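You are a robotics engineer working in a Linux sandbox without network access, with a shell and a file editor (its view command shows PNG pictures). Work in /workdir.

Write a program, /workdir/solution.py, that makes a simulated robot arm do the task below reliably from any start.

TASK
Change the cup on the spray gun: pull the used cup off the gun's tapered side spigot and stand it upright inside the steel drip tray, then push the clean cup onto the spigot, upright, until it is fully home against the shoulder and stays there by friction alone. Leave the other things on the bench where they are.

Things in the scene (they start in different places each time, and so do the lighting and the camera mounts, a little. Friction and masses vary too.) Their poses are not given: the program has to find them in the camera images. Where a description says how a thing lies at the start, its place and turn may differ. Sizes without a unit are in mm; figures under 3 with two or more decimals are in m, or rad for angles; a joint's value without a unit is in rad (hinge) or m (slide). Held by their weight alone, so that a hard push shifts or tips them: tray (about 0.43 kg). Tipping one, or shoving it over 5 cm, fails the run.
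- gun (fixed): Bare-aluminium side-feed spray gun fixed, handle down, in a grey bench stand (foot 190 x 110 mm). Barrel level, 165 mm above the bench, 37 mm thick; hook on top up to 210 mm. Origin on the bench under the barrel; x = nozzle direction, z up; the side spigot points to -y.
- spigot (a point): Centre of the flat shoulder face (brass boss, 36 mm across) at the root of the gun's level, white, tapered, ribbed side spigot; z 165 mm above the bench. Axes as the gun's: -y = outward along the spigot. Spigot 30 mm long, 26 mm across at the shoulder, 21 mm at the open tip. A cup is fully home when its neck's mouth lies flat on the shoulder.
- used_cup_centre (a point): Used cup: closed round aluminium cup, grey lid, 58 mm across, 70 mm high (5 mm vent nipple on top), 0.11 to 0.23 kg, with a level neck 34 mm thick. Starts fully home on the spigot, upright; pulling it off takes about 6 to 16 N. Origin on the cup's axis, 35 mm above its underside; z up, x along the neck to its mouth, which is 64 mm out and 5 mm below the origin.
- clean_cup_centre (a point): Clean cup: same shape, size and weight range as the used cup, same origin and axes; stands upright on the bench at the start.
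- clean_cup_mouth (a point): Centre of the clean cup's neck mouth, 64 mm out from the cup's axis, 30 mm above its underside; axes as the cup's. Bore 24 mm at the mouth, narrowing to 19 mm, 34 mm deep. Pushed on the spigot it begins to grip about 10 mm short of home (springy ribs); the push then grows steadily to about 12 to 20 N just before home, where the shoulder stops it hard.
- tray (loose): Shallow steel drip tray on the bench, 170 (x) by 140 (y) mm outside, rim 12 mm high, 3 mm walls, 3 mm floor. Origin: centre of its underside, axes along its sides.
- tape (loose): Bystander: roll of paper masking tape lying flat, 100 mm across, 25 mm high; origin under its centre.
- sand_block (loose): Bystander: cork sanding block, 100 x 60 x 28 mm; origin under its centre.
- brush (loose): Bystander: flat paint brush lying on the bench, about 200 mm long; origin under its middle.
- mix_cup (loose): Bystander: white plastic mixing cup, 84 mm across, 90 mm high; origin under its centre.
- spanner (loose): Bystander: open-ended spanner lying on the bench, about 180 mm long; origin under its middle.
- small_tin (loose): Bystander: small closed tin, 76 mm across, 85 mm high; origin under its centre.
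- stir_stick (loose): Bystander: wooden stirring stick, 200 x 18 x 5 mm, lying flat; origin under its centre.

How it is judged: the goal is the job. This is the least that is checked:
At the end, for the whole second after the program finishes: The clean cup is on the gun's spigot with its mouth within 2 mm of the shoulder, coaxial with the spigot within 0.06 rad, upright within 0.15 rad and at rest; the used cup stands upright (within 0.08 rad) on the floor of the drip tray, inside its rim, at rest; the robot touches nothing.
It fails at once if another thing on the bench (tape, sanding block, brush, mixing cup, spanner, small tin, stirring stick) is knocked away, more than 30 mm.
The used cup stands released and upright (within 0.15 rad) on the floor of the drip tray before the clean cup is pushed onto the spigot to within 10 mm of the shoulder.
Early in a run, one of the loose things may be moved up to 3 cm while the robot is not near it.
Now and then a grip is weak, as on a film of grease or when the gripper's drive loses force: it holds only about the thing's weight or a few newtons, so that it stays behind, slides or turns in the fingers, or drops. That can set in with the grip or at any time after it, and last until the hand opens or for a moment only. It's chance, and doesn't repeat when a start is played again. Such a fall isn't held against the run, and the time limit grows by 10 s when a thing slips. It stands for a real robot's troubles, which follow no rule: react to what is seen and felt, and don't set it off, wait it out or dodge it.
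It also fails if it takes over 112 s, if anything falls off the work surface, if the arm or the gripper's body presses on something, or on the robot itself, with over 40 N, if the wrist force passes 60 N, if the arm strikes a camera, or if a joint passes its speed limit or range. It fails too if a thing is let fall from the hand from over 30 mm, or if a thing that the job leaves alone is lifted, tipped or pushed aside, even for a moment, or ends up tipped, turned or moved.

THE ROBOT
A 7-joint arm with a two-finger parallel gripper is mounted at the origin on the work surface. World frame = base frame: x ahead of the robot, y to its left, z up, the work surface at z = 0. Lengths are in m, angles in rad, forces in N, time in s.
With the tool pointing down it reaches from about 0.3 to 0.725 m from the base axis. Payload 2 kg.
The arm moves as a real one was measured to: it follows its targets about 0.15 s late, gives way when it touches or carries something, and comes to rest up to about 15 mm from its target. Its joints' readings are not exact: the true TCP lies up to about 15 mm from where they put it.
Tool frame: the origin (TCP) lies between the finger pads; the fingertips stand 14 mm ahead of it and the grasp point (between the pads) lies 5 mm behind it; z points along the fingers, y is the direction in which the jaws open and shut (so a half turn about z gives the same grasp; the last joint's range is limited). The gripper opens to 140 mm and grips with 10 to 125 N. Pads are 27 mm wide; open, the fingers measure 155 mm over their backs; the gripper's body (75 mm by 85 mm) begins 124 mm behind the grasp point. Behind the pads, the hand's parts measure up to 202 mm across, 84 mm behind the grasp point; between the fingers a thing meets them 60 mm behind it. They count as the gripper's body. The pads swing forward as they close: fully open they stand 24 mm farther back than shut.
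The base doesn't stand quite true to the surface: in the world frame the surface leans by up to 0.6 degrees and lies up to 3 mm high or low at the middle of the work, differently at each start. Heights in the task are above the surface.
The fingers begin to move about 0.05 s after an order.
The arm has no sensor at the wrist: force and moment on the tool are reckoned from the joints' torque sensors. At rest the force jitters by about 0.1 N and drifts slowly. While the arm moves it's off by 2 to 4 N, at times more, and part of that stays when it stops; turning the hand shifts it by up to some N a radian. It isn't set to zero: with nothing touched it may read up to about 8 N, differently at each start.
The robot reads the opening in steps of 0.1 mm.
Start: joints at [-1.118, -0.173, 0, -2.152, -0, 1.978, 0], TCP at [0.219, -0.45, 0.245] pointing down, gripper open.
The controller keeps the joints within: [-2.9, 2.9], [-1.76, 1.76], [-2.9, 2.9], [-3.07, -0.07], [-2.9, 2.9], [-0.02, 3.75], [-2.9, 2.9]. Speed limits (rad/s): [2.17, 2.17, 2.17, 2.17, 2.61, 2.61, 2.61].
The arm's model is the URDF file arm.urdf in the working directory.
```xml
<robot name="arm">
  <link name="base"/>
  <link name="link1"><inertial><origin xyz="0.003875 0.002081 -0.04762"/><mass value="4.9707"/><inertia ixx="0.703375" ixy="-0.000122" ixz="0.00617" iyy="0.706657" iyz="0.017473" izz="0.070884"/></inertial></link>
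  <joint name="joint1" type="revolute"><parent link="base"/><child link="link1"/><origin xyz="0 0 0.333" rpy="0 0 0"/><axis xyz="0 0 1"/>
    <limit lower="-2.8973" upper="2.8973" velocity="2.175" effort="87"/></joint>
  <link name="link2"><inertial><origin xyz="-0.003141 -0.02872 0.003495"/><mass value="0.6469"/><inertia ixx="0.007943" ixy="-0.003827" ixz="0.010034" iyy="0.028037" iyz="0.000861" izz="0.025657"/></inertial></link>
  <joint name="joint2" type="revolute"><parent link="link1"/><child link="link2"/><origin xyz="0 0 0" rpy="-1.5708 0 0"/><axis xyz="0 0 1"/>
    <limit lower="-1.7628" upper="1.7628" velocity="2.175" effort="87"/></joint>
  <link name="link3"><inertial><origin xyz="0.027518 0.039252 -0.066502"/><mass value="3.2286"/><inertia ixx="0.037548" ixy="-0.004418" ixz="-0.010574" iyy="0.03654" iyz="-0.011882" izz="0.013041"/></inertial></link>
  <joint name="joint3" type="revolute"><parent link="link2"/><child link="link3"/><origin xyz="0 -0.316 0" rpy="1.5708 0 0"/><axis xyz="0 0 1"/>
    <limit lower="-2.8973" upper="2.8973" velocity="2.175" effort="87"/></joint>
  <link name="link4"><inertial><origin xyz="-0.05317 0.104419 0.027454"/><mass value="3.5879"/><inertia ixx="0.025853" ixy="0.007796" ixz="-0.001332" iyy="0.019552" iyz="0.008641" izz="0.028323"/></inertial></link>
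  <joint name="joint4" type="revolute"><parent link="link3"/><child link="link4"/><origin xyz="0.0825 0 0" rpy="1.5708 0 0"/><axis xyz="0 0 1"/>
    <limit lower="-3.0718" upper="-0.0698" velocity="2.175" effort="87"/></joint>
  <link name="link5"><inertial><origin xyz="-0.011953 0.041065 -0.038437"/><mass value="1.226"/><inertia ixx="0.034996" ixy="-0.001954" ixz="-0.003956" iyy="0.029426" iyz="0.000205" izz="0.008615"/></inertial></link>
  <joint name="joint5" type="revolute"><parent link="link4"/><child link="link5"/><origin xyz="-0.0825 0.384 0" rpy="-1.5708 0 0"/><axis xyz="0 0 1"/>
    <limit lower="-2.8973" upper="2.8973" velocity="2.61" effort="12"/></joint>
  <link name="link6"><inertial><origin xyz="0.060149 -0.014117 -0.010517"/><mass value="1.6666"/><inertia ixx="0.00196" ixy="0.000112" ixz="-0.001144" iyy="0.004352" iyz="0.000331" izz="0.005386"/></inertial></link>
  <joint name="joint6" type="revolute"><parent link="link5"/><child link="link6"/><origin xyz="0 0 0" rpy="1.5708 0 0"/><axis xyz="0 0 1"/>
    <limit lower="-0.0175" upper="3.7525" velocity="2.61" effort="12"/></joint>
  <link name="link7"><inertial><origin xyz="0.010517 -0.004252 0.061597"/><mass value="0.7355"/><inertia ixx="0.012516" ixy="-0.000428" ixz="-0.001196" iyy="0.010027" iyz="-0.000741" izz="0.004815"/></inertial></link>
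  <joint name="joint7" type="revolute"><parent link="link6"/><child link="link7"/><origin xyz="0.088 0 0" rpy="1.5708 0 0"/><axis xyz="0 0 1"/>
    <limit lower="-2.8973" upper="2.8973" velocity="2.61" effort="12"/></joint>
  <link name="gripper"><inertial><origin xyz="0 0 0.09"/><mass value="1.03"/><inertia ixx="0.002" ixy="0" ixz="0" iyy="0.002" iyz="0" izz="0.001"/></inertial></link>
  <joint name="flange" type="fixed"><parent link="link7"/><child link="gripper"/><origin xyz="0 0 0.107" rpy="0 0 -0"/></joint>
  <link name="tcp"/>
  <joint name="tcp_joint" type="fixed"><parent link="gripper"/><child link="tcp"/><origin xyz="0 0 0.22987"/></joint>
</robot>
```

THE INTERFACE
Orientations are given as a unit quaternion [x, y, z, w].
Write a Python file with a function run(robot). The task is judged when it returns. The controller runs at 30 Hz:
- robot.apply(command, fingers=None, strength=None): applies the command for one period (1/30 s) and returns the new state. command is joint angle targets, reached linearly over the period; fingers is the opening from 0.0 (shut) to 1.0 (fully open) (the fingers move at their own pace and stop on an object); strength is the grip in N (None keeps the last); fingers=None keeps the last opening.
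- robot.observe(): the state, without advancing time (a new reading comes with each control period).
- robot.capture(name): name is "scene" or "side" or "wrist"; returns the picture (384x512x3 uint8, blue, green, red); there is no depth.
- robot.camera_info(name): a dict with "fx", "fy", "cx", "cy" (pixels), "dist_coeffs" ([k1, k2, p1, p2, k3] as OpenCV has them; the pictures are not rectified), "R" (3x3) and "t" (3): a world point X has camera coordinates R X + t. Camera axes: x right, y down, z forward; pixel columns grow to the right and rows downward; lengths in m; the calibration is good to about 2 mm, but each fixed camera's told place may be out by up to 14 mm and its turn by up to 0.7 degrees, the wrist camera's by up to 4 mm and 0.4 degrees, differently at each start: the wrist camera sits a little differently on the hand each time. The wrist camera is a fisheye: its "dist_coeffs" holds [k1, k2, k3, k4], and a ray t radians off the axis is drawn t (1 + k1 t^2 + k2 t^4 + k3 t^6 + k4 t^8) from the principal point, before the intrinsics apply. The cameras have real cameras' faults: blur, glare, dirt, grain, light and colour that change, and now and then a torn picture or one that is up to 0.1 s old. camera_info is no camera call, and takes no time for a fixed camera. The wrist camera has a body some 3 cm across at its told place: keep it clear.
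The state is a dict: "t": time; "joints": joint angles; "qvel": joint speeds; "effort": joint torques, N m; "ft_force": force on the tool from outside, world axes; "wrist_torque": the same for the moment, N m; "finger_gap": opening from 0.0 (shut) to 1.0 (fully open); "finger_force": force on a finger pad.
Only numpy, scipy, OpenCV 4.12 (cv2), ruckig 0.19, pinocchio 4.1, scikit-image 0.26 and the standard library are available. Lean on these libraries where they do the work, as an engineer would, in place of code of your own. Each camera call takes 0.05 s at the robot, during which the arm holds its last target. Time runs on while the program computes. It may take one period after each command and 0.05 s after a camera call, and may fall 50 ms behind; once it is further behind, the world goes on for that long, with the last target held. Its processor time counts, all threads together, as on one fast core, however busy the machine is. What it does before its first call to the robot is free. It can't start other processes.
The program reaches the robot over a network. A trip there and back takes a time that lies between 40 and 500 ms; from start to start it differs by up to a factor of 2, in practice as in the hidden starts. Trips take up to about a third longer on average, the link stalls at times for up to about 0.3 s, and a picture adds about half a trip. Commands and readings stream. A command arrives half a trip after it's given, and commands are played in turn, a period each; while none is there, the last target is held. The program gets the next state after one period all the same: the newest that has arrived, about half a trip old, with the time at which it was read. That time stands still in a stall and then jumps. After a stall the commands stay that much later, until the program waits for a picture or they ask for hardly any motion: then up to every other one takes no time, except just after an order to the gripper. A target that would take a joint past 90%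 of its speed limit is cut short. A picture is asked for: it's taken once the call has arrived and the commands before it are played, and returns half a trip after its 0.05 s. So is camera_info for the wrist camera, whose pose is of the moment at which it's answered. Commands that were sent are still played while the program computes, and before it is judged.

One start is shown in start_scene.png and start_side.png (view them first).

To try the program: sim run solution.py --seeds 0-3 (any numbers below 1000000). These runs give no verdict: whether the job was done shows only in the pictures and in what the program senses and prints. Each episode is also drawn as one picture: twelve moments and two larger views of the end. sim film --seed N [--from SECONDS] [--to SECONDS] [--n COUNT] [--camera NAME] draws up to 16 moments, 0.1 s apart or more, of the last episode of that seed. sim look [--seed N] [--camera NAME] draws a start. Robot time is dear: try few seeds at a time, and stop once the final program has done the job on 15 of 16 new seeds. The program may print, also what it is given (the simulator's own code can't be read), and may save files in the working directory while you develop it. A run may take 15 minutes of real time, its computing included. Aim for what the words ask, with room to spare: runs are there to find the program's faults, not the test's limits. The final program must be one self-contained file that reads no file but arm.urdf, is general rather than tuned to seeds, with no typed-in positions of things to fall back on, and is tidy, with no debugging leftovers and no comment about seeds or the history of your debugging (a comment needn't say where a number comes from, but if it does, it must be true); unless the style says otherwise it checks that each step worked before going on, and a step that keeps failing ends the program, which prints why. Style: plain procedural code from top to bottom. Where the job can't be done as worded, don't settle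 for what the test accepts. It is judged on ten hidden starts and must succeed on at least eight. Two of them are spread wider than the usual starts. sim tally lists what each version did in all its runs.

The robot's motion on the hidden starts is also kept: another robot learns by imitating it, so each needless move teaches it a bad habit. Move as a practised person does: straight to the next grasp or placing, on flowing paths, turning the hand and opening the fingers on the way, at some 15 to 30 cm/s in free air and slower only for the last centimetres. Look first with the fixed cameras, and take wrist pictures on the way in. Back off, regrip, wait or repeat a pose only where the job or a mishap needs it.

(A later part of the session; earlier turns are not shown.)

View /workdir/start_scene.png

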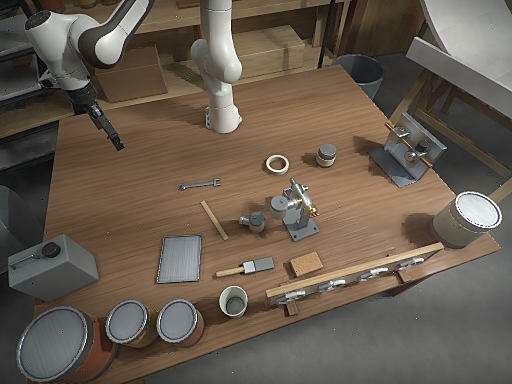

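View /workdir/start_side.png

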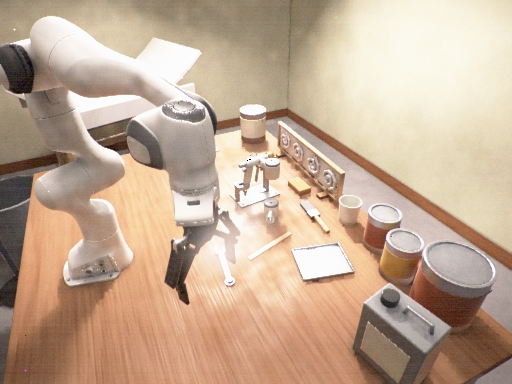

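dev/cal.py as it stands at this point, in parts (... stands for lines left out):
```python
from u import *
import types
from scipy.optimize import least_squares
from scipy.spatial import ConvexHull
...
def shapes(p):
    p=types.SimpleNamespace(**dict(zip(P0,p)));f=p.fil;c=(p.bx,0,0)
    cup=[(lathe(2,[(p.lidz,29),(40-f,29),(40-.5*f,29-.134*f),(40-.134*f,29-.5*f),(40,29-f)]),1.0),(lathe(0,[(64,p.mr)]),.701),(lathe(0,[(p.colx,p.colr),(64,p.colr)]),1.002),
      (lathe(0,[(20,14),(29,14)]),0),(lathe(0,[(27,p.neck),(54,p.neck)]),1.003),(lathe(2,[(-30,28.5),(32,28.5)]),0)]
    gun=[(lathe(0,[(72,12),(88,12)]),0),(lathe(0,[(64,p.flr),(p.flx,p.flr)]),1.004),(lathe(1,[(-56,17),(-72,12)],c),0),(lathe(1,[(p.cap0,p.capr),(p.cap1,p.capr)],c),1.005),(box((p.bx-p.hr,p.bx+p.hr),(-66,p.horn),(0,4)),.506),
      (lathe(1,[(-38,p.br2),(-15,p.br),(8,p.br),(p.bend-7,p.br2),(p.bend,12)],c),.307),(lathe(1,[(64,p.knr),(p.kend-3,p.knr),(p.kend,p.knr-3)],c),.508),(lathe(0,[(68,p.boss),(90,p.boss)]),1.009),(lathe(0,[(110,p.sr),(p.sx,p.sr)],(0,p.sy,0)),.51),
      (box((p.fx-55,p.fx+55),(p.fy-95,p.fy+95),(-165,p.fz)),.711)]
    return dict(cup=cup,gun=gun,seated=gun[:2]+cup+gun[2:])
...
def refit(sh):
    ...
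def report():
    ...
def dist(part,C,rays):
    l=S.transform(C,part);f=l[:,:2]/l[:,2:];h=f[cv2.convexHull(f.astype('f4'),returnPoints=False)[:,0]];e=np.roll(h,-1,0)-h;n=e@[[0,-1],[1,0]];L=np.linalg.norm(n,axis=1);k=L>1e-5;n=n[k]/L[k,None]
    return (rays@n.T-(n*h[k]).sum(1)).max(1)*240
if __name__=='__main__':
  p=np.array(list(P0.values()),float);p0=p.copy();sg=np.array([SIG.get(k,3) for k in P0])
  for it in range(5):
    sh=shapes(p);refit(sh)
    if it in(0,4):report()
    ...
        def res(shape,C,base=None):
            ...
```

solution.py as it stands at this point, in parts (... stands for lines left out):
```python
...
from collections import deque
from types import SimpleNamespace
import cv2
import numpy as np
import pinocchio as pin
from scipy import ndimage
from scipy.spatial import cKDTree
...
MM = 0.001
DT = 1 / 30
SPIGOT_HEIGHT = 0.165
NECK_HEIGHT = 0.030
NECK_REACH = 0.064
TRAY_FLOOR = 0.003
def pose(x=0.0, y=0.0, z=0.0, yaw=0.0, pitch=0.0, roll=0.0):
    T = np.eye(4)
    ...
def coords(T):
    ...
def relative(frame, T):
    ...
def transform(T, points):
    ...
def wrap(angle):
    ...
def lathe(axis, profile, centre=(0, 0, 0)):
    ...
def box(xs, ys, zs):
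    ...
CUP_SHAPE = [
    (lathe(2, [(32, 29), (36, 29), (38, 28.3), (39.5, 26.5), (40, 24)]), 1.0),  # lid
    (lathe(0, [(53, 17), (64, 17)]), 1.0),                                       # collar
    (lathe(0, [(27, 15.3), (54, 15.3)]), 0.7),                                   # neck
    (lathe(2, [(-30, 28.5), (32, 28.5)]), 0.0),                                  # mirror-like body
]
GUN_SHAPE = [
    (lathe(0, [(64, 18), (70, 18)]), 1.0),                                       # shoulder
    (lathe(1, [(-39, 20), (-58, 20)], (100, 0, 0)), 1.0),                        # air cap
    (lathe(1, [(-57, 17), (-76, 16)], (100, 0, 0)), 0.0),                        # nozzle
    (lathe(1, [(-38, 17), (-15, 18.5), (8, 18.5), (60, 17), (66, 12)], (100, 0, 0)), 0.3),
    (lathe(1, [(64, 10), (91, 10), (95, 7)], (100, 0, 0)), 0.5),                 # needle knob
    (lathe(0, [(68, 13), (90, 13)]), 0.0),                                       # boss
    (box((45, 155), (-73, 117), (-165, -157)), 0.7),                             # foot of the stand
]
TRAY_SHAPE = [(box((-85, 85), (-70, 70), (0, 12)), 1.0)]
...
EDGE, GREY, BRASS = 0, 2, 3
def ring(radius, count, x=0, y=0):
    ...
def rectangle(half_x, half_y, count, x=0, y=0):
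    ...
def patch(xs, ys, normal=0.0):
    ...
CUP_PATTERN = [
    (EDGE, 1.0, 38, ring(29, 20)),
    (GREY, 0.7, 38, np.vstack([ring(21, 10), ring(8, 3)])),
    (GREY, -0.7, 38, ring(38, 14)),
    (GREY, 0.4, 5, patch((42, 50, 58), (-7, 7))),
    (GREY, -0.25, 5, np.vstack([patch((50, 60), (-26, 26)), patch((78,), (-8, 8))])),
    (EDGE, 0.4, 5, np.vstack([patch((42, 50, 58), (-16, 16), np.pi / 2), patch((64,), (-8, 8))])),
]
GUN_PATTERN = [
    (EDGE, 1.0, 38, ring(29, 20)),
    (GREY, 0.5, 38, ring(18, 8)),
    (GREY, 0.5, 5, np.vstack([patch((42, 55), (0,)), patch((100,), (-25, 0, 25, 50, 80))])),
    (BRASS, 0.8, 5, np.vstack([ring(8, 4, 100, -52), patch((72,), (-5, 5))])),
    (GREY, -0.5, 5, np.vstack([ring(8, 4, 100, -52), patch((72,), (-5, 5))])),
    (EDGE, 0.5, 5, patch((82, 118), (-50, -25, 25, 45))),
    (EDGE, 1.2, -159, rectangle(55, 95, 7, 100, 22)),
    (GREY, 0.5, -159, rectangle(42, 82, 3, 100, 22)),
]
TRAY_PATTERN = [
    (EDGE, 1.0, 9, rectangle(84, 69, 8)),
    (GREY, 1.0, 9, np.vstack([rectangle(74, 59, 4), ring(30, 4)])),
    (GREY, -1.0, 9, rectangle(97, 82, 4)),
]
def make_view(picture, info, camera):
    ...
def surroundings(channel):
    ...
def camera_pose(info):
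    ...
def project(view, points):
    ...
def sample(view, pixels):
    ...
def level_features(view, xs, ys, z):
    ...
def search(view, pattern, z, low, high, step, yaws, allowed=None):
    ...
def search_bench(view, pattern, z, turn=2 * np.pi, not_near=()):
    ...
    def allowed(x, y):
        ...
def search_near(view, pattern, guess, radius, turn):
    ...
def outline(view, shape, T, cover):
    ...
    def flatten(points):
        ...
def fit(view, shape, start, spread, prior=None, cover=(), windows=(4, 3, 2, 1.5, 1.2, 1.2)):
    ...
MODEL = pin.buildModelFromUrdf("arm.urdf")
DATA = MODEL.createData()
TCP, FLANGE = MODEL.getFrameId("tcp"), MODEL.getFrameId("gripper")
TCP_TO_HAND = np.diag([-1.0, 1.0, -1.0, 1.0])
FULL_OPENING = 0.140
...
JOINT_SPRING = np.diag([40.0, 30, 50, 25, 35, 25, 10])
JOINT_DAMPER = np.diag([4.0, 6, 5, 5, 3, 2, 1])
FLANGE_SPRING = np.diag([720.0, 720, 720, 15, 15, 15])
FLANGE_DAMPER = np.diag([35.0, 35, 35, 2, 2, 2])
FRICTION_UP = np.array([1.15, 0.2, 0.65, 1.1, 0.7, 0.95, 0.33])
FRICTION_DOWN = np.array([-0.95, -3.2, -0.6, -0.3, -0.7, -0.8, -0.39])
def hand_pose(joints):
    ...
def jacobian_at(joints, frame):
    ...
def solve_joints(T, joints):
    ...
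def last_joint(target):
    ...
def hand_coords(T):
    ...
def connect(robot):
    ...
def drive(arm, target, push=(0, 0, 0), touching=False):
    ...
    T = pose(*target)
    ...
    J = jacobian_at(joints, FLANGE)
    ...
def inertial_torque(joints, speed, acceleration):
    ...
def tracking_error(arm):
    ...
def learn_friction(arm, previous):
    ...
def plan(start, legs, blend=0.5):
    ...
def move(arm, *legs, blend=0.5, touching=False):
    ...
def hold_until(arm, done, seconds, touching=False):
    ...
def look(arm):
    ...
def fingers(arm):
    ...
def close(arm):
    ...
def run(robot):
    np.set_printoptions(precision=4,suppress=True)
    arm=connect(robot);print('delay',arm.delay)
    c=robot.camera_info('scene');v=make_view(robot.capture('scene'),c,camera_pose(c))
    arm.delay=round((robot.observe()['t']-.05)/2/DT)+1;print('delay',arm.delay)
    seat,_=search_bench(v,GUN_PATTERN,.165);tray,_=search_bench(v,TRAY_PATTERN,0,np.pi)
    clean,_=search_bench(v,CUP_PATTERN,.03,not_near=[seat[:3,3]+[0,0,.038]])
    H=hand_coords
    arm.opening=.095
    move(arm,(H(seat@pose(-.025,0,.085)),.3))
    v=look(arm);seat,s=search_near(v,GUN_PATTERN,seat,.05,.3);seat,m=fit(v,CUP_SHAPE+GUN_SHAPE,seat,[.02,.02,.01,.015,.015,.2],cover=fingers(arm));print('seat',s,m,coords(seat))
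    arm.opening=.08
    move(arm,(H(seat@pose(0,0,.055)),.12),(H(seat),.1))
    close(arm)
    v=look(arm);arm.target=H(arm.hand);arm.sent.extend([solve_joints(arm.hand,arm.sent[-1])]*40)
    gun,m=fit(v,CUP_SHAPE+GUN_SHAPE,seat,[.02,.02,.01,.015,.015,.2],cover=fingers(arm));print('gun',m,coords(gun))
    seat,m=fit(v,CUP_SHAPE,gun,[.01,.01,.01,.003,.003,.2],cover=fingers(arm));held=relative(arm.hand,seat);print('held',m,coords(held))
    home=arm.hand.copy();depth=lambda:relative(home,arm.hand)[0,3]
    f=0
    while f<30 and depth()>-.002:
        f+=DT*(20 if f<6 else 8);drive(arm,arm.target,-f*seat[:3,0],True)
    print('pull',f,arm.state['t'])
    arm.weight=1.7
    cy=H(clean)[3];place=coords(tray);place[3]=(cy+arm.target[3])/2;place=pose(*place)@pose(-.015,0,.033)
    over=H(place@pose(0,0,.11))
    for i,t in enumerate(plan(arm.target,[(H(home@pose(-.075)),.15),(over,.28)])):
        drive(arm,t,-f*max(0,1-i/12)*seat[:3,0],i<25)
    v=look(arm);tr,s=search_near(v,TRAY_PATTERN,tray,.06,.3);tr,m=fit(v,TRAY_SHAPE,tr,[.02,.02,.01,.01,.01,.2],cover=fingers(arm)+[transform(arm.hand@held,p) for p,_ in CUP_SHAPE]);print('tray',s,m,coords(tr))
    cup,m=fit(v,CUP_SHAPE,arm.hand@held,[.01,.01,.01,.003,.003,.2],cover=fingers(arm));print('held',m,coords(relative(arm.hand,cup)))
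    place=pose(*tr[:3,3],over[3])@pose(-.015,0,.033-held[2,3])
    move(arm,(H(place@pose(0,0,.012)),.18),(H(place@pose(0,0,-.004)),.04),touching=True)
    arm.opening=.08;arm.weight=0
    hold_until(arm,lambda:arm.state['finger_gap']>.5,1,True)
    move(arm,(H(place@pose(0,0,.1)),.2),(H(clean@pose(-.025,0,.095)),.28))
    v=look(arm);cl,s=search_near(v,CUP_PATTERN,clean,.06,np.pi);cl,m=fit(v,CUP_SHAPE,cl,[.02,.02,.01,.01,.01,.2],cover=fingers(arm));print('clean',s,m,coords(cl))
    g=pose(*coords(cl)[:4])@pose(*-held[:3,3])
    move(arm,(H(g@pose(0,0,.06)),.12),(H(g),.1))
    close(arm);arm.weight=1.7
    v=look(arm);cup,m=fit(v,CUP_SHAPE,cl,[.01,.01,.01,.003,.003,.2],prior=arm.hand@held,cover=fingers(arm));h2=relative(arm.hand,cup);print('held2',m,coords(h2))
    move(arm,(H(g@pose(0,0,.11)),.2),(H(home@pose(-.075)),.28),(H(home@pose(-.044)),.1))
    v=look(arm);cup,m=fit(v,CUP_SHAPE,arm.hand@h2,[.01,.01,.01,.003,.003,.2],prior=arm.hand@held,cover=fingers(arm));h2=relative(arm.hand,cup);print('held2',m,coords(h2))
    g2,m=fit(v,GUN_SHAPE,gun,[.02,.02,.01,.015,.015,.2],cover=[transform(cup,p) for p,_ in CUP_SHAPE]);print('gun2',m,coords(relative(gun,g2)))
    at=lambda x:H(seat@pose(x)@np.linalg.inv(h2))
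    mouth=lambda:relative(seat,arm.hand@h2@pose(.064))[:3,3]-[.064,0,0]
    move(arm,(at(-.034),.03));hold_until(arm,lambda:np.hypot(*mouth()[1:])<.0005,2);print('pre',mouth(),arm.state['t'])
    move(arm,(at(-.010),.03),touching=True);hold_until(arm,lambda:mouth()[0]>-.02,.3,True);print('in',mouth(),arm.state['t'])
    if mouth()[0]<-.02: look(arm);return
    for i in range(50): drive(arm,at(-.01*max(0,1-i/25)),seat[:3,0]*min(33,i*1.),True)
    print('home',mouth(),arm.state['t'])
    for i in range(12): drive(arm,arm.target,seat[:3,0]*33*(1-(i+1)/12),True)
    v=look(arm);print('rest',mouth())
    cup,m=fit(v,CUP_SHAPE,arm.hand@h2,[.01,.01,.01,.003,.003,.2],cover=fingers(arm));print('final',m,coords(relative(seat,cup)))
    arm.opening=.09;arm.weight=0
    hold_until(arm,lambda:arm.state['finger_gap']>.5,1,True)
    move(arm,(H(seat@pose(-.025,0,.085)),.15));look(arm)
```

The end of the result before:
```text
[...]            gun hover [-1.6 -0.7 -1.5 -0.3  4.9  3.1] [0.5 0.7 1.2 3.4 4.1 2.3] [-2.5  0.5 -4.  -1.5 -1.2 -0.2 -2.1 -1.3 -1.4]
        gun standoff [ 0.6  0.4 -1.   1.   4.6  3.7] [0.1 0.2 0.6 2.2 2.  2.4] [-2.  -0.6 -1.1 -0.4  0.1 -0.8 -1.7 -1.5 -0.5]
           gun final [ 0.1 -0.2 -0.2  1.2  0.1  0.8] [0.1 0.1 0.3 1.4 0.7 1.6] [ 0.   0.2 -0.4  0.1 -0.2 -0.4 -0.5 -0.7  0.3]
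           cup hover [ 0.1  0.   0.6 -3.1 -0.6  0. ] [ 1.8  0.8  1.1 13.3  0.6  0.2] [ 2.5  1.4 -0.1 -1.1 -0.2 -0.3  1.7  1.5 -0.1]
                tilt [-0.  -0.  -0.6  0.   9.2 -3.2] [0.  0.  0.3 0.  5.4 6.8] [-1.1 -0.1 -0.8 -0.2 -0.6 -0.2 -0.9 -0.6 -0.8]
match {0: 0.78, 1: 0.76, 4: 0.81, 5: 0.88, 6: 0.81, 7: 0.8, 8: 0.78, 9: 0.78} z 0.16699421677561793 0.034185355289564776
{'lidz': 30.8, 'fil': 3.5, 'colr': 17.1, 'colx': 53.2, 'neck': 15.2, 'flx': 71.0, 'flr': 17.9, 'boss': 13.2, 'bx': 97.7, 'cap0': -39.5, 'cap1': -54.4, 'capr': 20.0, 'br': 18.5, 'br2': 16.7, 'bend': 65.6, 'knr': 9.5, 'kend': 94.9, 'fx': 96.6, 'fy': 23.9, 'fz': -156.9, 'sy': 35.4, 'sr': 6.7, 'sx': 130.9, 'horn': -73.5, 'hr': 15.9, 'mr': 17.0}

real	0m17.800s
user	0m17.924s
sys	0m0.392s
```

```bash
cd /workdir; cat > dev/ov.py <<'E'
from cal import *
def overlay(sh,keys,fn,k=6):
    T=[]
    for key in keys:
        w=V[key];o=load(f'a_{key[0]}');im=o['pics'][o['fits'][key[1]][0]][1];b=cv2.resize(cv2.convertScaleAbs(im,alpha=130/im[140:260,200:280].mean()),None,fx=k,fy=k,interpolation=cv2.INTER_CUBIC)
        for u in S.project(w.v,S.transform(w.T,S.outline(w.v,sh[w.kind],w.T,w.cov)[0])): cv2.circle(b,tuple(int(x) for x in np.rint(((u+.5)*k-.5)*16)),14,(0,0,255),-1,cv2.LINE_AA,4)
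        u=S.project(w.v,S.transform(w.T,np.array([[.045,0,0]])))[0];T.append(cv2.getRectSubPix(b,(330,420),tuple(u*k)))
    cv2.imwrite(fn,tile(T,6))
if __name__=='__main__':
  p=list({'lidz': 30.8, 'fil': 3.5, 'colr': 17.1, 'colx': 53.2, 'neck': 15.2, 'flx': 71.0, 'flr': 17.9, 'boss': 13.2, 'bx': 97.7, 'cap0': -39.5, 'cap1': -54.4, 'capr': 20.0, 'br': 18.5, 'br2': 16.7, 'bend': 65.6, 'knr': 9.5, 'kend': 94.9, 'fx': 96.6, 'fy': 23.9, 'fz': -156.9, 'sy': 35.4, 'sr': 6.7, 'sx': 130.9, 'horn': -73.5, 'hr': 15.9, 'mr': 17.0}.values())
  sh=shapes(p);refit(sh);overlay(sh,[(s,f) for s in seeds[:8] for f in(4,7,9)],'pics/a.png')
E
python3 dev/ov.py
```

View /workdir/pics/a.png

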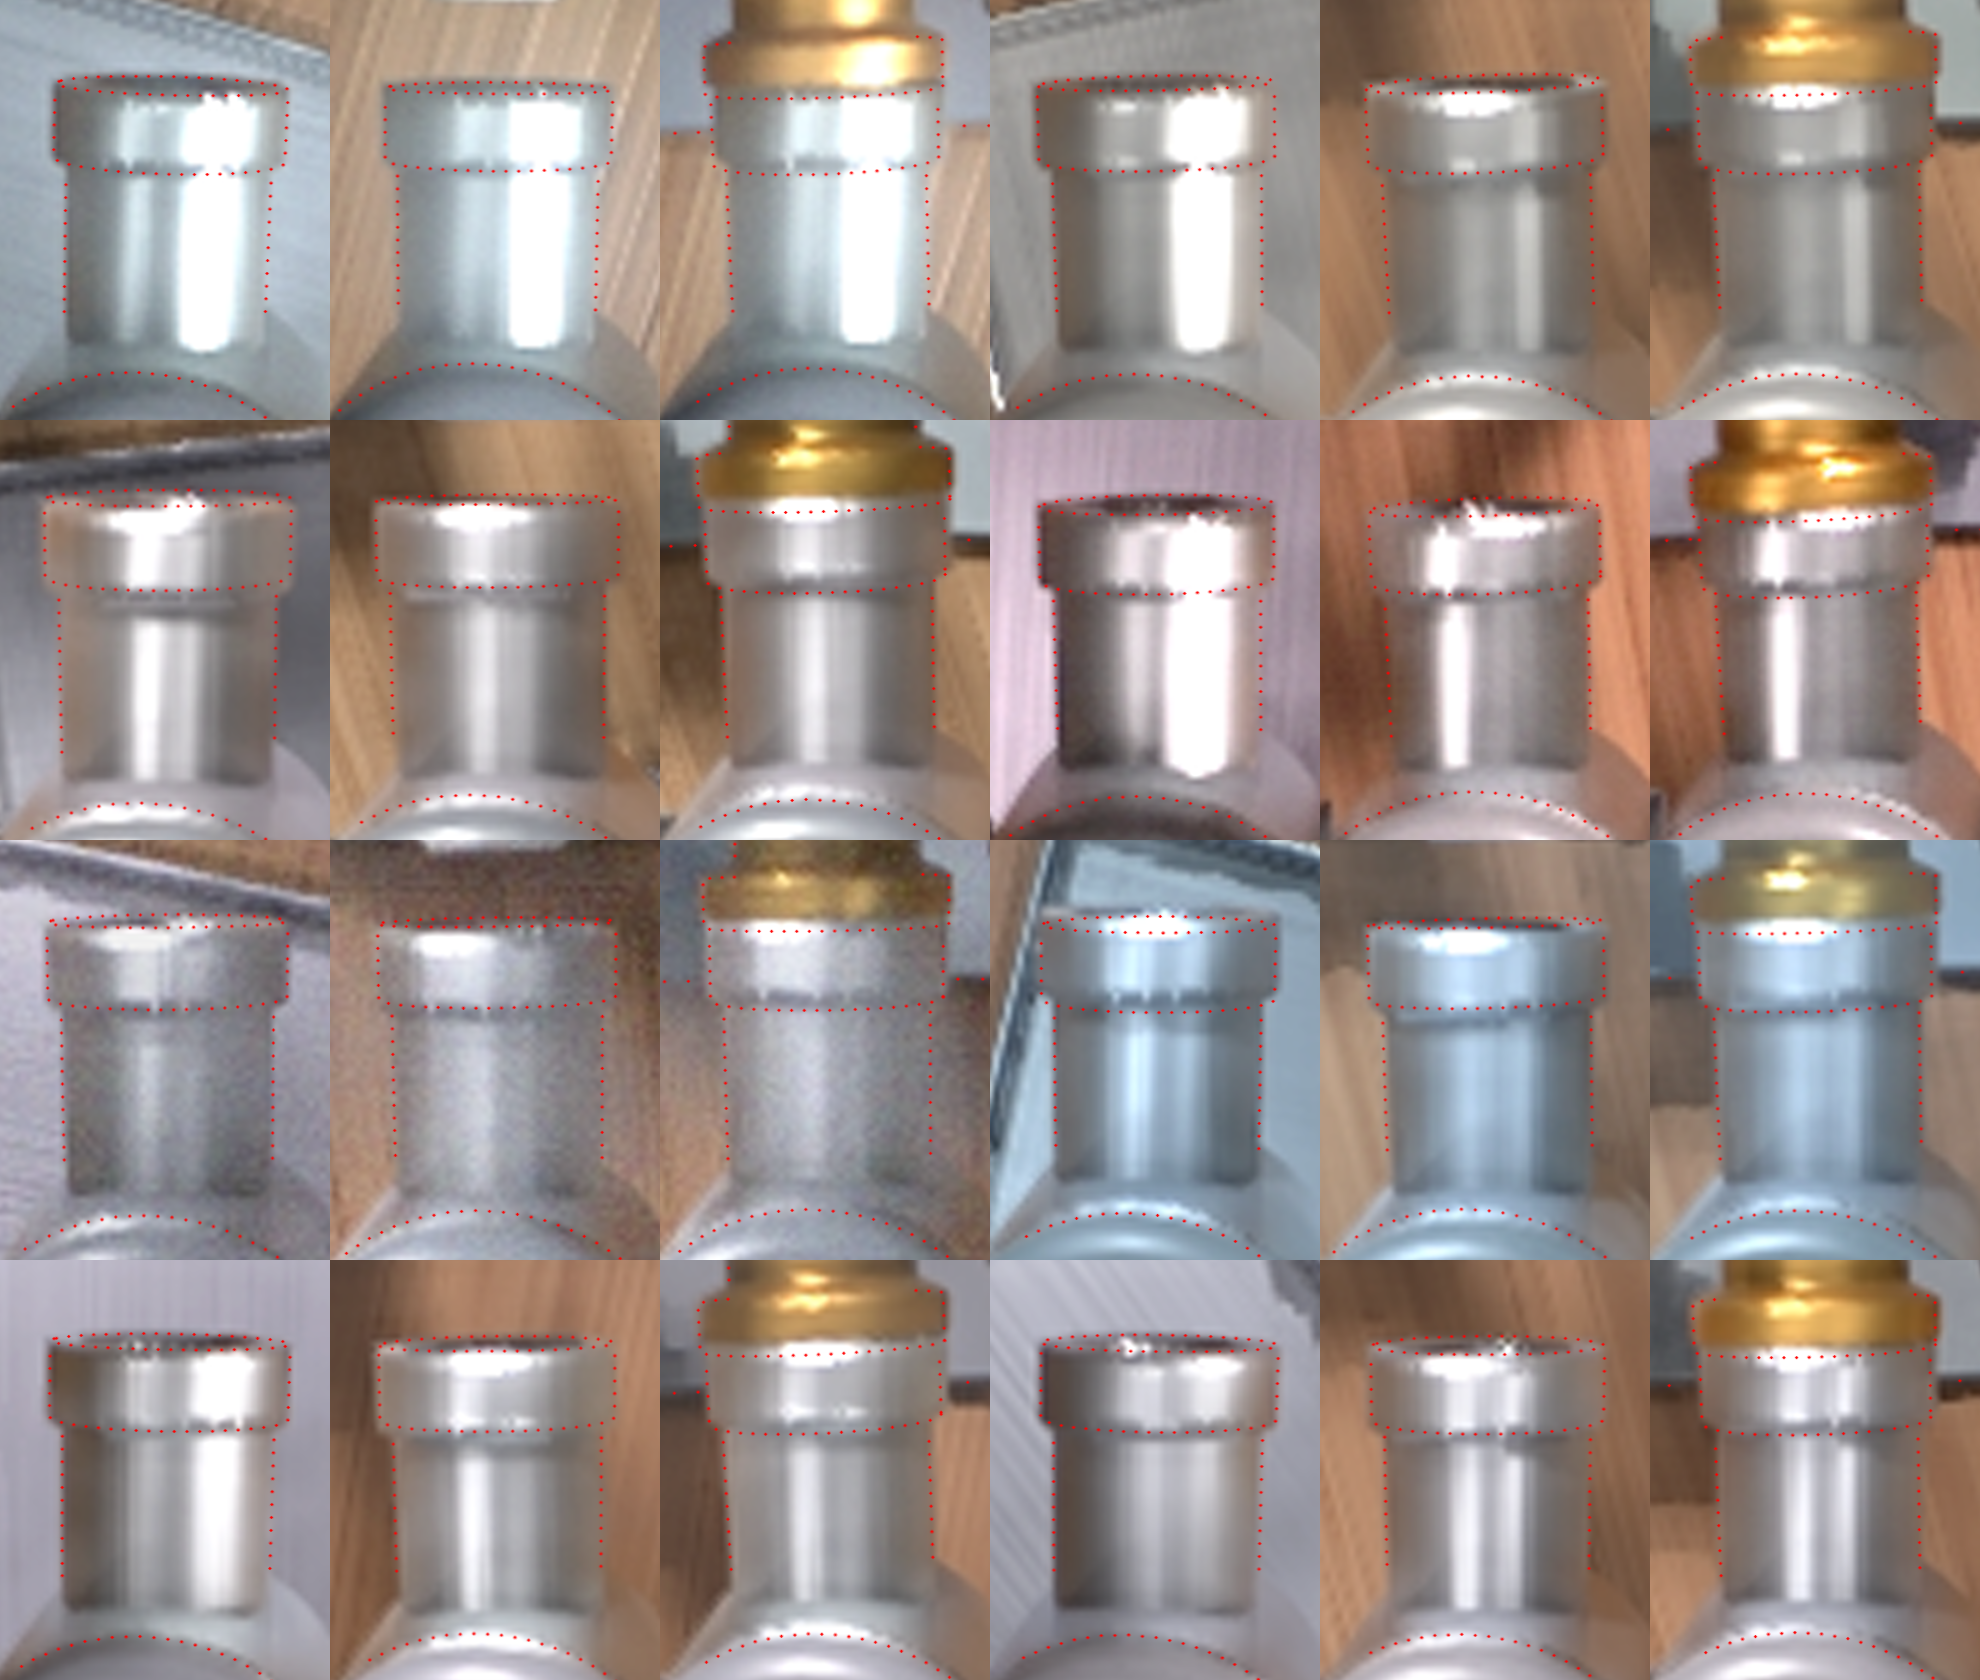

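```bash
cd /workdir; python3 - <<'E'
s=open('dev/cal.py').read()
s=s.replace("mr=17)\nSIG","mr=17,fl0=64,fly=0)\nSIG").replace("lathe(0,[(64,p.flr),(p.flx,p.flr)])","lathe(0,[(p.fl0,p.flr),(p.flx,p.flr)],(0,p.fly,0))").replace("mr=.2)","mr=.2,fl0=.5,fly=.3)")
s=s.replace("range(5):","range(9):").replace("it in(0,4)","it in(4,8)")
s=s.replace("""    shd=[""","""    hh=lambda k:S.relative(V[k].hand,V[k].T);mo=S.pose(.064)
    d=np.mean([S.coords(S.relative(hh((s,a))@mo,hh((s,b))@mo)) for s in seeds for a,b in((1,4),(9,7),(9,6))],0);d[3]=0
    d[4:]=-np.mean([S.coords(V[s,1].T)[4:] for s in seeds],0)
    for w in V.values():
        if w.kind!='cup': w.T=w.T@mo@S.pose(*d*.7)@np.linalg.inv(mo);w.pr=w.T;w.sp=[1e-5]*6
    shd=[""")
s=s.replace("        H+=A.T","        if w.kind!='cup':A[:,[0,1,2,3,4,25]]=0;AB=A.T*W@B\n        H+=A.T")
open('dev/cal.py','w').write(s)
E
python3 dev/cal.py
```

```text
{'lidz': 31.4, 'fil': 4.9, 'colr': 17.1, 'colx': 53.2, 'neck': 15.1, 'flx': 70.7, 'flr': 17.9, 'boss': 13.4, 'bx': 99.5, 'cap0': -39.0, 'cap1': -55.8, 'capr': 20.5, 'br': 18.7, 'br2': 16.9, 'bend': 65.7, 'knr': 9.9, 'kend': 94.9, 'fx': 98.6, 'fy': 23.0, 'fz': -156.9, 'sy': 35.1, 'sr': 8.6, 'sx': 135.1, 'horn': -75.7, 'hr': 16.0, 'mr': 17.0, 'fl0': 64.5, 'fly': 0.1}
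{'lidz': 31.0, 'fil': 5.0, 'colr': 17.1, 'colx': 53.3, 'neck': 15.0, 'flx': 70.6, 'flr': 17.8, 'boss': 13.2, 'bx': 98.9, 'cap0': -39.0, 'cap1': -55.6, 'capr': 20.7, 'br': 18.7, 'br2': 17.2, 'bend': 65.6, 'knr': 9.5, 'kend': 94.8, 'fx': 96.1, 'fy': 23.5, 'fz': -157.3, 'sy': 35.4, 'sr': 8.2, 'sx': 135.3, 'horn': -75.3, 'hr': 15.6, 'mr': 17.0, 'fl0': 64.4, 'fly': 0.2}
{'lidz': 30.9, 'fil': 5.0, 'colr': 17.1, 'colx': 53.3, 'neck': 15.0, 'flx': 70.4, 'flr': 17.9, 'boss': 13.1, 'bx': 98.5, 'cap0': -39.0, 'cap1': -55.4, 'capr': 20.9, 'br': 18.6, 'br2': 17.4, 'bend': 65.5, 'knr': 9.4, 'kend': 94.7, 'fx': 95.0, 'fy': 23.7, 'fz': -157.4, 'sy': 35.7, 'sr': 7.9, 'sx': 135.3, 'horn': -75.1, 'hr': 15.3, 'mr': 17.0, 'fl0': 64.3, 'fly': 0.1}
{'lidz': 30.9, 'fil': 5.0, 'colr': 17.1, 'colx': 53.4, 'neck': 15.0, 'flx': 70.2, 'flr': 17.9, 'boss': 13.2, 'bx': 98.1, 'cap0': -39.0, 'cap1': -55.3, 'capr': 21.0, 'br': 18.6, 'br2': 17.6, 'bend': 65.4, 'knr': 9.1, 'kend': 94.7, 'fx': 94.4, 'fy': 23.7, 'fz': -157.5, 'sy': 35.9, 'sr': 7.8, 'sx': 135.2, 'horn': -74.8, 'hr': 15.2, 'mr': 17.0, 'fl0': 64.3, 'fly': 0.1}
    used free-seated [  0.6  -0.8   0.7 -21.    0.4  -0. ] [ 0.5  0.3  1.3 12.1  0.6  0.1] [ 0.3 -0.   1.4  3.1  2.2  1.  -1.2 -0.6 -0.1]
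   clean free-seated [  1.2  -0.5   1.1 -13.9  18.    4.3] [ 0.8  0.3  0.9  9.5 13.8  9.1] [ 1.4  0.6  1.2  1.8  1.9  2.   0.1  1.6 -0.7]
  clean bench-seated [ 0.6 -0.5  0.7 -6.9 17.7  4.7] [ 1.   0.3  1.3  9.  13.6  9.2] [ 0.7 -0.7  0.2  1.9  2.8  1.7 -0.3  1.2 -1.5]
           gun hover [-1.6 -0.5 -1.   0.7  3.8  3.3] [0.9 0.8 2.2 8.  5.  3.2] [-1.6  0.6 -4.   2.2  1.3  0.6 -4.3 -0.9 -2.9]
        gun standoff [ 0.4  0.5 -5.1  2.8  2.4  5.8] [0.4 0.3 2.5 6.7 4.4 3.5] [-2.8 -7.6 -7.6 -3.  -0.6 -7.5 -4.  -4.9 -7.9]
           gun final [ 0.2 -0.2 -0.1  1.   1.1  1.5] [0.4 0.1 0.7 3.2 3.6 1.8] [-0.2  0.6 -0.5  0.3  1.3 -0.9 -0.2 -1.1  0.3]
           cup hover [ 0.1 -0.   0.9 -3.5 -0.4  0. ] [1.6 0.7 1.  9.7 0.5 0.1] [ 2.1  1.7  0.9 -0.6 -0.6  0.7  1.8  1.8  0. ]
                tilt [-0.  -0.  -0.1 -0.   1.4 -5.1] [0.  0.  0.4 0.  6.8 7. ] [-0.3  0.3 -0.4  0.6  0.3  0.1 -0.7 -0.1 -0.7]
match {0: 0.74, 1: 0.64, 4: 0.78, 5: 0.89, 6: 0.79, 7: 0.79, 8: 0.64, 9: 0.66} z 0.16884870749110437 0.035495551236348746
{'lidz': 30.9, 'fil': 5.1, 'colr': 17.1, 'colx': 53.5, 'neck': 15.0, 'flx': 70.1, 'flr': 17.9, 'boss': 13.1, 'bx': 97.8, 'cap0': -39.0, 'cap1': -55.1, 'capr': 21.0, 'br': 18.6, 'br2': 17.7, 'bend': 65.3, 'knr': 9.0, 'kend': 94.7, 'fx': 93.9, 'fy': 23.6, 'fz': -157.6, 'sy': 36.1, 'sr': 7.7, 'sx': 135.1, 'horn': -74.6, 'hr': 15.1, 'mr': 17.0, 'fl0': 64.3, 'fly': 0.1}
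{'lidz': 31.0, 'fil': 5.1, 'colr': 17.1, 'colx': 53.5, 'neck': 15.0, 'flx': 70.0, 'flr': 17.9, 'boss': 13.3, 'bx': 97.5, 'cap0': -38.9, 'cap1': -54.9, 'capr': 21.0, 'br': 18.6, 'br2': 17.8, 'bend': 65.2, 'knr': 9.0, 'kend': 94.6, 'fx': 93.5, 'fy': 23.6, 'fz': -157.6, 'sy': 36.2, 'sr': 7.7, 'sx': 135.0, 'horn': -74.4, 'hr': 14.9, 'mr': 17.0, 'fl0': 64.3, 'fly': 0.1}
{'lidz': 31.0, 'fil': 5.1, 'colr': 17.1, 'colx': 53.6, 'neck': 15.0, 'flx': 69.9, 'flr': 17.9, 'boss': 13.2, 'bx': 97.3, 'cap0': -38.9, 'cap1': -54.6, 'capr': 21.0, 'br': 18.6, 'br2': 17.8, 'bend': 65.2, 'knr': 9.1, 'kend': 94.4, 'fx': 93.4, 'fy': 23.5, 'fz': -157.7, 'sy': 36.3, 'sr': 7.8, 'sx': 134.9, 'horn': -74.3, 'hr': 14.8, 'mr': 17.0, 'fl0': 64.3, 'fly': 0.1}
{'lidz': 31.2, 'fil': 5.2, 'colr': 17.1, 'colx': 53.6, 'neck': 15.0, 'flx': 69.8, 'flr': 17.9, 'boss': 13.2, 'bx': 97.2, 'cap0': -38.9, 'cap1': -54.3, 'capr': 20.9, 'br': 18.5, 'br2': 17.7, 'bend': 65.1, 'knr': 9.2, 'kend': 94.3, 'fx': 93.4, 'fy': 23.2, 'fz': -157.7, 'sy': 36.5, 'sr': 8.0, 'sx': 134.8, 'horn': -74.2, 'hr': 14.8, 'mr': 17.0, 'fl0': 64.4, 'fly': 0.1}
    used free-seated [ -0.   -0.7  -0.3 -22.    0.3  -0.1] [ 0.4  0.2  1.  11.9  0.7  0.1] [-1.5 -0.6  0.6  1.6  0.2 -0.1 -1.5 -1.1  0. ]
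   clean free-seated [  0.5  -0.5  -0.1 -13.8  22.1   5.1] [ 0.6  0.4  0.6 13.4 10.6 15.4] [-0.8  0.   0.7 -0.2  0.9  0.4 -0.7  0.2 -0.9]
  clean bench-seated [ 0.  -0.4 -0.4 -6.9 21.8  5.5] [ 1.   0.3  1.1 11.  10.4 15.5] [-1.4 -1.6  0.5 -0.1  1.6  0.4 -1.3 -0.3 -1.5]
           gun hover [-2.  -0.4 -1.3 -1.3  1.9  9.9] [ 0.5  0.7  1.8  6.2  2.8 12.5] [-2.6  0.5 -4.8  0.6 -0.2 -0.3 -3.3 -0.5 -0.9]
        gun standoff [-0.1  0.5 -4.   3.6 -1.4 15.1] [ 0.3  0.2  0.7  4.1  2.9 11.7] [-4.3 -3.8 -4.7 -4.1 -2.6 -3.5 -4.5 -4.8 -3.4]
           gun final [ 0.2 -0.2 -0.  -0.   0.7  4. ] [ 0.2  0.2  0.6  3.   1.4 13.7] [-0.1  0.4 -0.1  0.8  0.  -0.6 -0.6 -0.9  0.7]
           cup hover [-0.  -0.   0.8 -3.9 -0.4  0. ] [1.7 0.7 1.1 8.8 0.5 0.1] [ 2.   2.1 -0.3 -0.6 -0.4  0.9  2.   1.8  0. ]
                tilt [ -0.    0.   -0.   -0.    0.1 -10. ] [ 0.   0.   0.4  0.   6.2 11.5] [-0.7  0.6 -0.2  0.5 -0.   0.2 -0.4  0.2 -0.3]
match {0: 0.77, 1: 0.7, 4: 0.77, 5: 0.89, 6: 0.78, 7: 0.79, 8: 0.68, 9: 0.7} z 0.169943001263125 0.03570542868598657
{'lidz': 31.3, 'fil': 5.3, 'colr': 17.1, 'colx': 53.7, 'neck': 15.0, 'flx': 69.8, 'flr': 17.9, 'boss': 13.1, 'bx': 97.0, 'cap0': -38.9, 'cap1': -54.1, 'capr': 20.9, 'br': 18.5, 'br2': 17.7, 'bend': 65.1, 'knr': 9.2, 'kend': 94.2, 'fx': 93.4, 'fy': 22.8, 'fz': -157.8, 'sy': 36.7, 'sr': 8.2, 'sx': 134.7, 'horn': -74.0, 'hr': 14.7, 'mr': 17.0, 'fl0': 64.4, 'fly': 0.1}
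```

```bash
cd /workdir; python3 - <<'E'
s=open('dev/cal.py').read()
import re
s=re.sub(r"P0=dict\(.*\)\n","P0=dict(lidz=31,fil=4,colr=17.1,colx=53.3,neck=15.1,flx=70.5,flr=18,boss=13.2,bx=97,cap0=-39.3,cap1=-54.5,capr=20,br=18.5,br2=16.7,bend=65.6,knr=9.5,kend=95,fx=96,fy=23.5,fz=-157,sy=35.5,sr=8.5,sx=131,horn=-73.5,hr=16,mr=17,fl0=64,fly=0,lidr=29,mx=64)\n",s,1)
s=s.replace("fl0=.5,fly=.3","fl0=.01,fly=.01,mx=.2,lidr=.3").replace("[(p.lidz,29),(40-f,29),(40-.5*f,29-.134*f),(40-.134*f,29-.5*f),(40,29-f)]","[(p.lidz,p.lidr),(40-f,p.lidr),(40-.5*f,p.lidr-.134*f),(40-.134*f,p.lidr-.5*f),(40,p.lidr-f)]").replace("(64,p.mr)","(p.mx,p.mr)").replace("(64,p.colr)","(p.mx,p.colr)")
s=s.replace("seated=gun[:2]+cup+gun[2:]","seated=gun[:2]+[(a,0) for a,b in cup]+gun[2:]")
s=s.replace("    d[4:]=-np.mean([S.coords(V[s,1].T)[4:] for s in seeds],0)","    d[4:]=0;d[1]=0")
s=s.replace("if w.kind!='cup': w.T=w.T@mo@S.pose(*d*.7)","if w.kind=='cup' and it>3: w.T=w.T@mo@S.pose(*-d*.7)").replace("range(9):","range(12):").replace("it in(4,8)","it in(4,11)")
open('dev/cal.py','w').write(s)
E
python3 dev/cal.py | tail -32
```

```text
{'lidz': 30.1, 'fil': 4.4, 'colr': 17.2, 'colx': 53.5, 'neck': 15.0, 'flx': 69.8, 'flr': 17.9, 'boss': 13.2, 'bx': 96.3, 'cap0': -39.3, 'cap1': -54.3, 'capr': 20.0, 'br': 18.5, 'br2': 16.7, 'bend': 65.7, 'knr': 9.4, 'kend': 95.1, 'fx': 94.9, 'fy': 24.1, 'fz': -156.8, 'sy': 36.0, 'sr': 7.6, 'sx': 129.6, 'horn': -73.3, 'hr': 15.9, 'mr': 17.0, 'fl0': 64.0, 'fly': -0.0, 'lidr': 28.9, 'mx': 64.0}
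{'lidz': 29.7, 'fil': 4.5, 'colr': 17.2, 'colx': 53.6, 'neck': 15.0, 'flx': 69.5, 'flr': 17.9, 'boss': 13.2, 'bx': 96.1, 'cap0': -39.3, 'cap1': -54.2, 'capr': 20.0, 'br': 18.5, 'br2': 16.7, 'bend': 65.7, 'knr': 9.4, 'kend': 95.1, 'fx': 94.5, 'fy': 24.4, 'fz': -156.8, 'sy': 35.9, 'sr': 7.1, 'sx': 129.2, 'horn': -73.2, 'hr': 15.9, 'mr': 17.0, 'fl0': 64.0, 'fly': -0.0, 'lidr': 28.9, 'mx': 64.0}
{'lidz': 29.8, 'fil': 4.5, 'colr': 17.1, 'colx': 53.6, 'neck': 15.0, 'flx': 69.4, 'flr': 17.9, 'boss': 13.2, 'bx': 96.0, 'cap0': -39.4, 'cap1': -54.2, 'capr': 20.0, 'br': 18.5, 'br2': 16.7, 'bend': 65.7, 'knr': 9.5, 'kend': 95.1, 'fx': 94.5, 'fy': 24.2, 'fz': -156.8, 'sy': 35.8, 'sr': 7.0, 'sx': 129.1, 'horn': -73.2, 'hr': 15.9, 'mr': 17.0, 'fl0': 64.0, 'fly': -0.0, 'lidr': 28.9, 'mx': 64.0}
{'lidz': 29.7, 'fil': 4.4, 'colr': 17.1, 'colx': 53.7, 'neck': 15.0, 'flx': 69.3, 'flr': 17.9, 'boss': 13.2, 'bx': 96.0, 'cap0': -39.4, 'cap1': -54.2, 'capr': 20.0, 'br': 18.5, 'br2': 16.7, 'bend': 65.8, 'knr': 9.5, 'kend': 95.1, 'fx': 94.5, 'fy': 24.2, 'fz': -156.8, 'sy': 35.7, 'sr': 6.8, 'sx': 129.1, 'horn': -73.2, 'hr': 15.9, 'mr': 17.0, 'fl0': 64.0, 'fly': -0.0, 'lidr': 28.9, 'mx': 64.0}
    used free-seated [ -0.2  -0.7   2.6 -19.4   0.7  -0. ] [ 0.4  0.3  0.8 16.3  0.4  0.1] [2.1 2.  3.3 4.1 2.3 3.1 2.2 1.4 3. ]
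   clean free-seated [  0.3  -0.6   2.9 -16.5  14.1   6.3] [ 0.6  0.3  0.5 15.  10.4  7.8] [2.2 3.3 2.2 2.6 3.4 3.4 2.7 3.1 2.7]
  clean bench-seated [-0.2 -0.6  2.8 -8.2 13.8  6.7] [ 0.9  0.3  0.9 12.5 10.3  7.8] [1.8 2.  3.8 2.9 3.4 4.4 2.  2.6 1.8]
           gun hover [-1.8 -0.3 -2.6 -0.1  2.4  1. ] [0.3 1.3 1.7 2.  3.8 4.9] [-3.4 -1.3 -2.1 -2.6 -2.2  0.3 -6.5 -2.3 -3.4]
        gun standoff [ 0.5  0.6 -0.9 -1.1  4.8  1.9] [0.1 0.2 0.4 0.9 1.4 1. ] [-1.5 -1.1 -0.7 -0.4 -0.6 -0.7 -0.9 -1.7 -0.8]
           gun final [ 0.1 -0.1 -0.2  0.1  0.2 -0.3] [0.1 0.1 0.3 1.  0.5 0.7] [ 0.2 -0.1 -0.5  0.2 -0.4 -0.5  0.  -0.2 -0.1]
           cup hover [ 0.1  0.   1.  -2.3 -0.5  0.1] [ 1.9  0.7  1.2 13.   0.6  0.2] [ 2.2  2.5 -0.2 -0.5  0.1 -0.2  2.4  2.   0.6]
                tilt [-0.  -0.  -0.4  0.   6.3 -3.3] [0.  0.  0.4 0.  5.8 7.2] [-0.9  0.2 -0.8  0.1 -0.5 -0.1 -0.7 -0.3 -0.7]
match {0: 0.83, 1: 0.86, 4: 0.81, 5: 0.88, 6: 0.79, 7: 0.8, 8: 0.82, 9: 0.86} z 0.16687892703655247 0.03533687622460353
{'lidz': 30.4, 'fil': 2.5, 'colr': 17.2, 'colx': 53.7, 'neck': 15.2, 'flx': 69.3, 'flr': 17.9, 'boss': 13.2, 'bx': 96.0, 'cap0': -39.4, 'cap1': -54.2, 'capr': 20.0, 'br': 18.5, 'br2': 16.7, 'bend': 65.8, 'knr': 9.5, 'kend': 95.1, 'fx': 94.5, 'fy': 24.2, 'fz': -156.8, 'sy': 35.6, 'sr': 6.8, 'sx': 129.0, 'horn': -73.2, 'hr': 15.9, 'mr': 17.0, 'fl0': 64.0, 'fly': -0.0, 'lidr': 28.9, 'mx': 64.0}
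{'lidz': 30.9, 'fil': 1.6, 'colr': 17.2, 'colx': 53.6, 'neck': 15.2, 'flx': 69.2, 'flr': 17.9, 'boss': 13.2, 'bx': 96.0, 'cap0': -39.5, 'cap1': -54.2, 'capr': 20.0, 'br': 18.5, 'br2': 16.7, 'bend': 65.8, 'knr': 9.5, 'kend': 95.1, 'fx': 94.5, 'fy': 24.2, 'fz': -156.8, 'sy': 35.6, 'sr': 6.7, 'sx': 129.0, 'horn': -73.2, 'hr': 15.9, 'mr': 17.0, 'fl0': 64.0, 'fly': -0.0, 'lidr': 28.9, 'mx': 64.0}
{'lidz': 31.2, 'fil': 1.1, 'colr': 17.2, 'colx': 53.6, 'neck': 15.2, 'flx': 69.2, 'flr': 17.9, 'boss': 13.2, 'bx': 96.0, 'cap0': -39.5, 'cap1': -54.2, 'capr': 20.0, 'br': 18.5, 'br2': 16.7, 'bend': 65.8, 'knr': 9.5, 'kend': 95.1, 'fx': 94.5, 'fy': 24.2, 'fz': -156.8, 'sy': 35.6, 'sr': 6.7, 'sx': 129.0, 'horn': -73.2, 'hr': 15.9, 'mr': 17.0, 'fl0': 64.0, 'fly': -0.0, 'lidr': 28.9, 'mx': 63.9}
{'lidz': 31.4, 'fil': 0.9, 'colr': 17.2, 'colx': 53.6, 'neck': 15.2, 'flx': 69.2, 'flr': 17.9, 'boss': 13.2, 'bx': 96.0, 'cap0': -39.5, 'cap1': -54.2, 'capr': 20.0, 'br': 18.5, 'br2': 16.7, 'bend': 65.8, 'knr': 9.5, 'kend': 95.1, 'fx': 94.5, 'fy': 24.2, 'fz': -156.8, 'sy': 35.6, 'sr': 6.7, 'sx': 129.0, 'horn': -73.2, 'hr': 15.9, 'mr': 17.0, 'fl0': 64.0, 'fly': -0.0, 'lidr': 28.9, 'mx': 63.9}
{'lidz': 31.5, 'fil': 0.8, 'colr': 17.2, 'colx': 53.5, 'neck': 15.2, 'flx': 69.2, 'flr': 17.9, 'boss': 13.2, 'bx': 96.0, 'cap0': -39.5, 'cap1': -54.2, 'capr': 20.0, 'br': 18.5, 'br2': 16.7, 'bend': 65.8, 'knr': 9.5, 'kend': 95.1, 'fx': 94.5, 'fy': 24.2, 'fz': -156.8, 'sy': 35.6, 'sr': 6.7, 'sx': 129.0, 'horn': -73.2, 'hr': 15.9, 'mr': 17.0, 'fl0': 64.0, 'fly': -0.0, 'lidr': 28.9, 'mx': 63.9}
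{'lidz': 31.6, 'fil': 0.7, 'colr': 17.2, 'colx': 53.5, 'neck': 15.2, 'flx': 69.2, 'flr': 17.9, 'boss': 13.2, 'bx': 96.0, 'cap0': -39.5, 'cap1': -54.2, 'capr': 20.0, 'br': 18.5, 'br2': 16.7, 'bend': 65.8, 'knr': 9.5, 'kend': 95.1, 'fx': 94.5, 'fy': 24.2, 'fz': -156.8, 'sy': 35.6, 'sr': 6.7, 'sx': 129.0, 'horn': -73.2, 'hr': 15.9, 'mr': 17.0, 'fl0': 64.0, 'fly': -0.0, 'lidr': 28.9, 'mx': 63.9}
{'lidz': 31.7, 'fil': 0.7, 'colr': 17.2, 'colx': 53.5, 'neck': 15.2, 'flx': 69.2, 'flr': 17.9, 'boss': 13.2, 'bx': 96.0, 'cap0': -39.5, 'cap1': -54.2, 'capr': 20.0, 'br': 18.5, 'br2': 16.7, 'bend': 65.8, 'knr': 9.5, 'kend': 95.1, 'fx': 94.6, 'fy': 24.2, 'fz': -156.8, 'sy': 35.6, 'sr': 6.7, 'sx': 129.0, 'horn': -73.2, 'hr': 15.9, 'mr': 17.0, 'fl0': 64.0, 'fly': -0.0, 'lidr': 28.9, 'mx': 63.9}
    used free-seated [ -0.3  -0.4  -0.3 -16.    0.6   0. ] [ 0.3  0.3  0.8 17.   0.4  0.1] [-0.7 -1.   0.5  1.3 -0.5  0.3 -0.7 -1.5 -0.1]
   clean free-seated [  0.2  -0.3   0.  -13.8  13.6   6.2] [ 0.6  0.4  0.4 13.8 10.5  7.7] [-0.4  0.3 -0.7 -0.3  0.4  0.6  0.   0.2 -0.1]
  clean bench-seated [-0.4 -0.3 -0.2 -5.3 13.4  6.6] [ 1.   0.3  1.  12.4 10.3  7.7] [-1.3 -1.4  1.   0.1  0.7  1.5 -1.3 -0.3 -0.9]
           gun hover [-1.8 -0.3 -2.6 -0.1  2.8  1. ] [0.3 1.3 1.7 1.8 3.7 5. ] [-3.5 -1.5 -2.1 -2.6 -2.1  0.3 -6.4 -2.3 -3.4]
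        gun standoff [ 0.5  0.6 -0.9 -1.   4.7  1.9] [0.1 0.2 0.4 0.8 1.4 1. ] [-1.6 -1.1 -0.7 -0.4 -0.6 -0.7 -0.8 -1.6 -0.7]
           gun final [ 0.1 -0.1 -0.1  0.   0.3 -0.4] [0.1 0.1 0.3 0.9 0.5 0.7] [ 0.1 -0.1 -0.4  0.3 -0.4 -0.6  0.1 -0.2 -0.1]
           cup hover [ 0.3  0.1  0.7  1.7 -0.6  0.1] [ 2.   0.9  1.5 14.   0.7  0.2] [ 1.8  2.6 -0.8 -0.9 -0.5 -0.6  2.7  1.9  0. ]
                tilt [-0.   0.  -0.4  0.   6.6 -3.2] [0.  0.  0.4 0.  5.8 7.2] [-0.9  0.2 -0.8  0.  -0.5 -0.1 -0.7 -0.3 -0.8]
match {0: 0.83, 1: 0.86, 4: 0.81, 5: 0.88, 6: 0.79, 7: 0.8, 8: 0.81, 9: 0.87} z 0.16694208247728826 0.03213058024694179
{'lidz': 31.7, 'fil': 0.7, 'colr': 17.2, 'colx': 53.5, 'neck': 15.2, 'flx': 69.2, 'flr': 17.9, 'boss': 13.2, 'bx': 96.0, 'cap0': -39.5, 'cap1': -54.2, 'capr': 20.0, 'br': 18.5, 'br2': 16.7, 'bend': 65.8, 'knr': 9.5, 'kend': 95.1, 'fx': 94.6, 'fy': 24.2, 'fz': -156.8, 'sy': 35.6, 'sr': 6.7, 'sx': 129.0, 'horn': -73.2, 'hr': 15.9, 'mr': 17.0, 'fl0': 64.0, 'fly': -0.0, 'lidr': 28.9, 'mx': 63.9}
<stdin>:3: DeprecationWarning: 'count' is passed as positional argument
```

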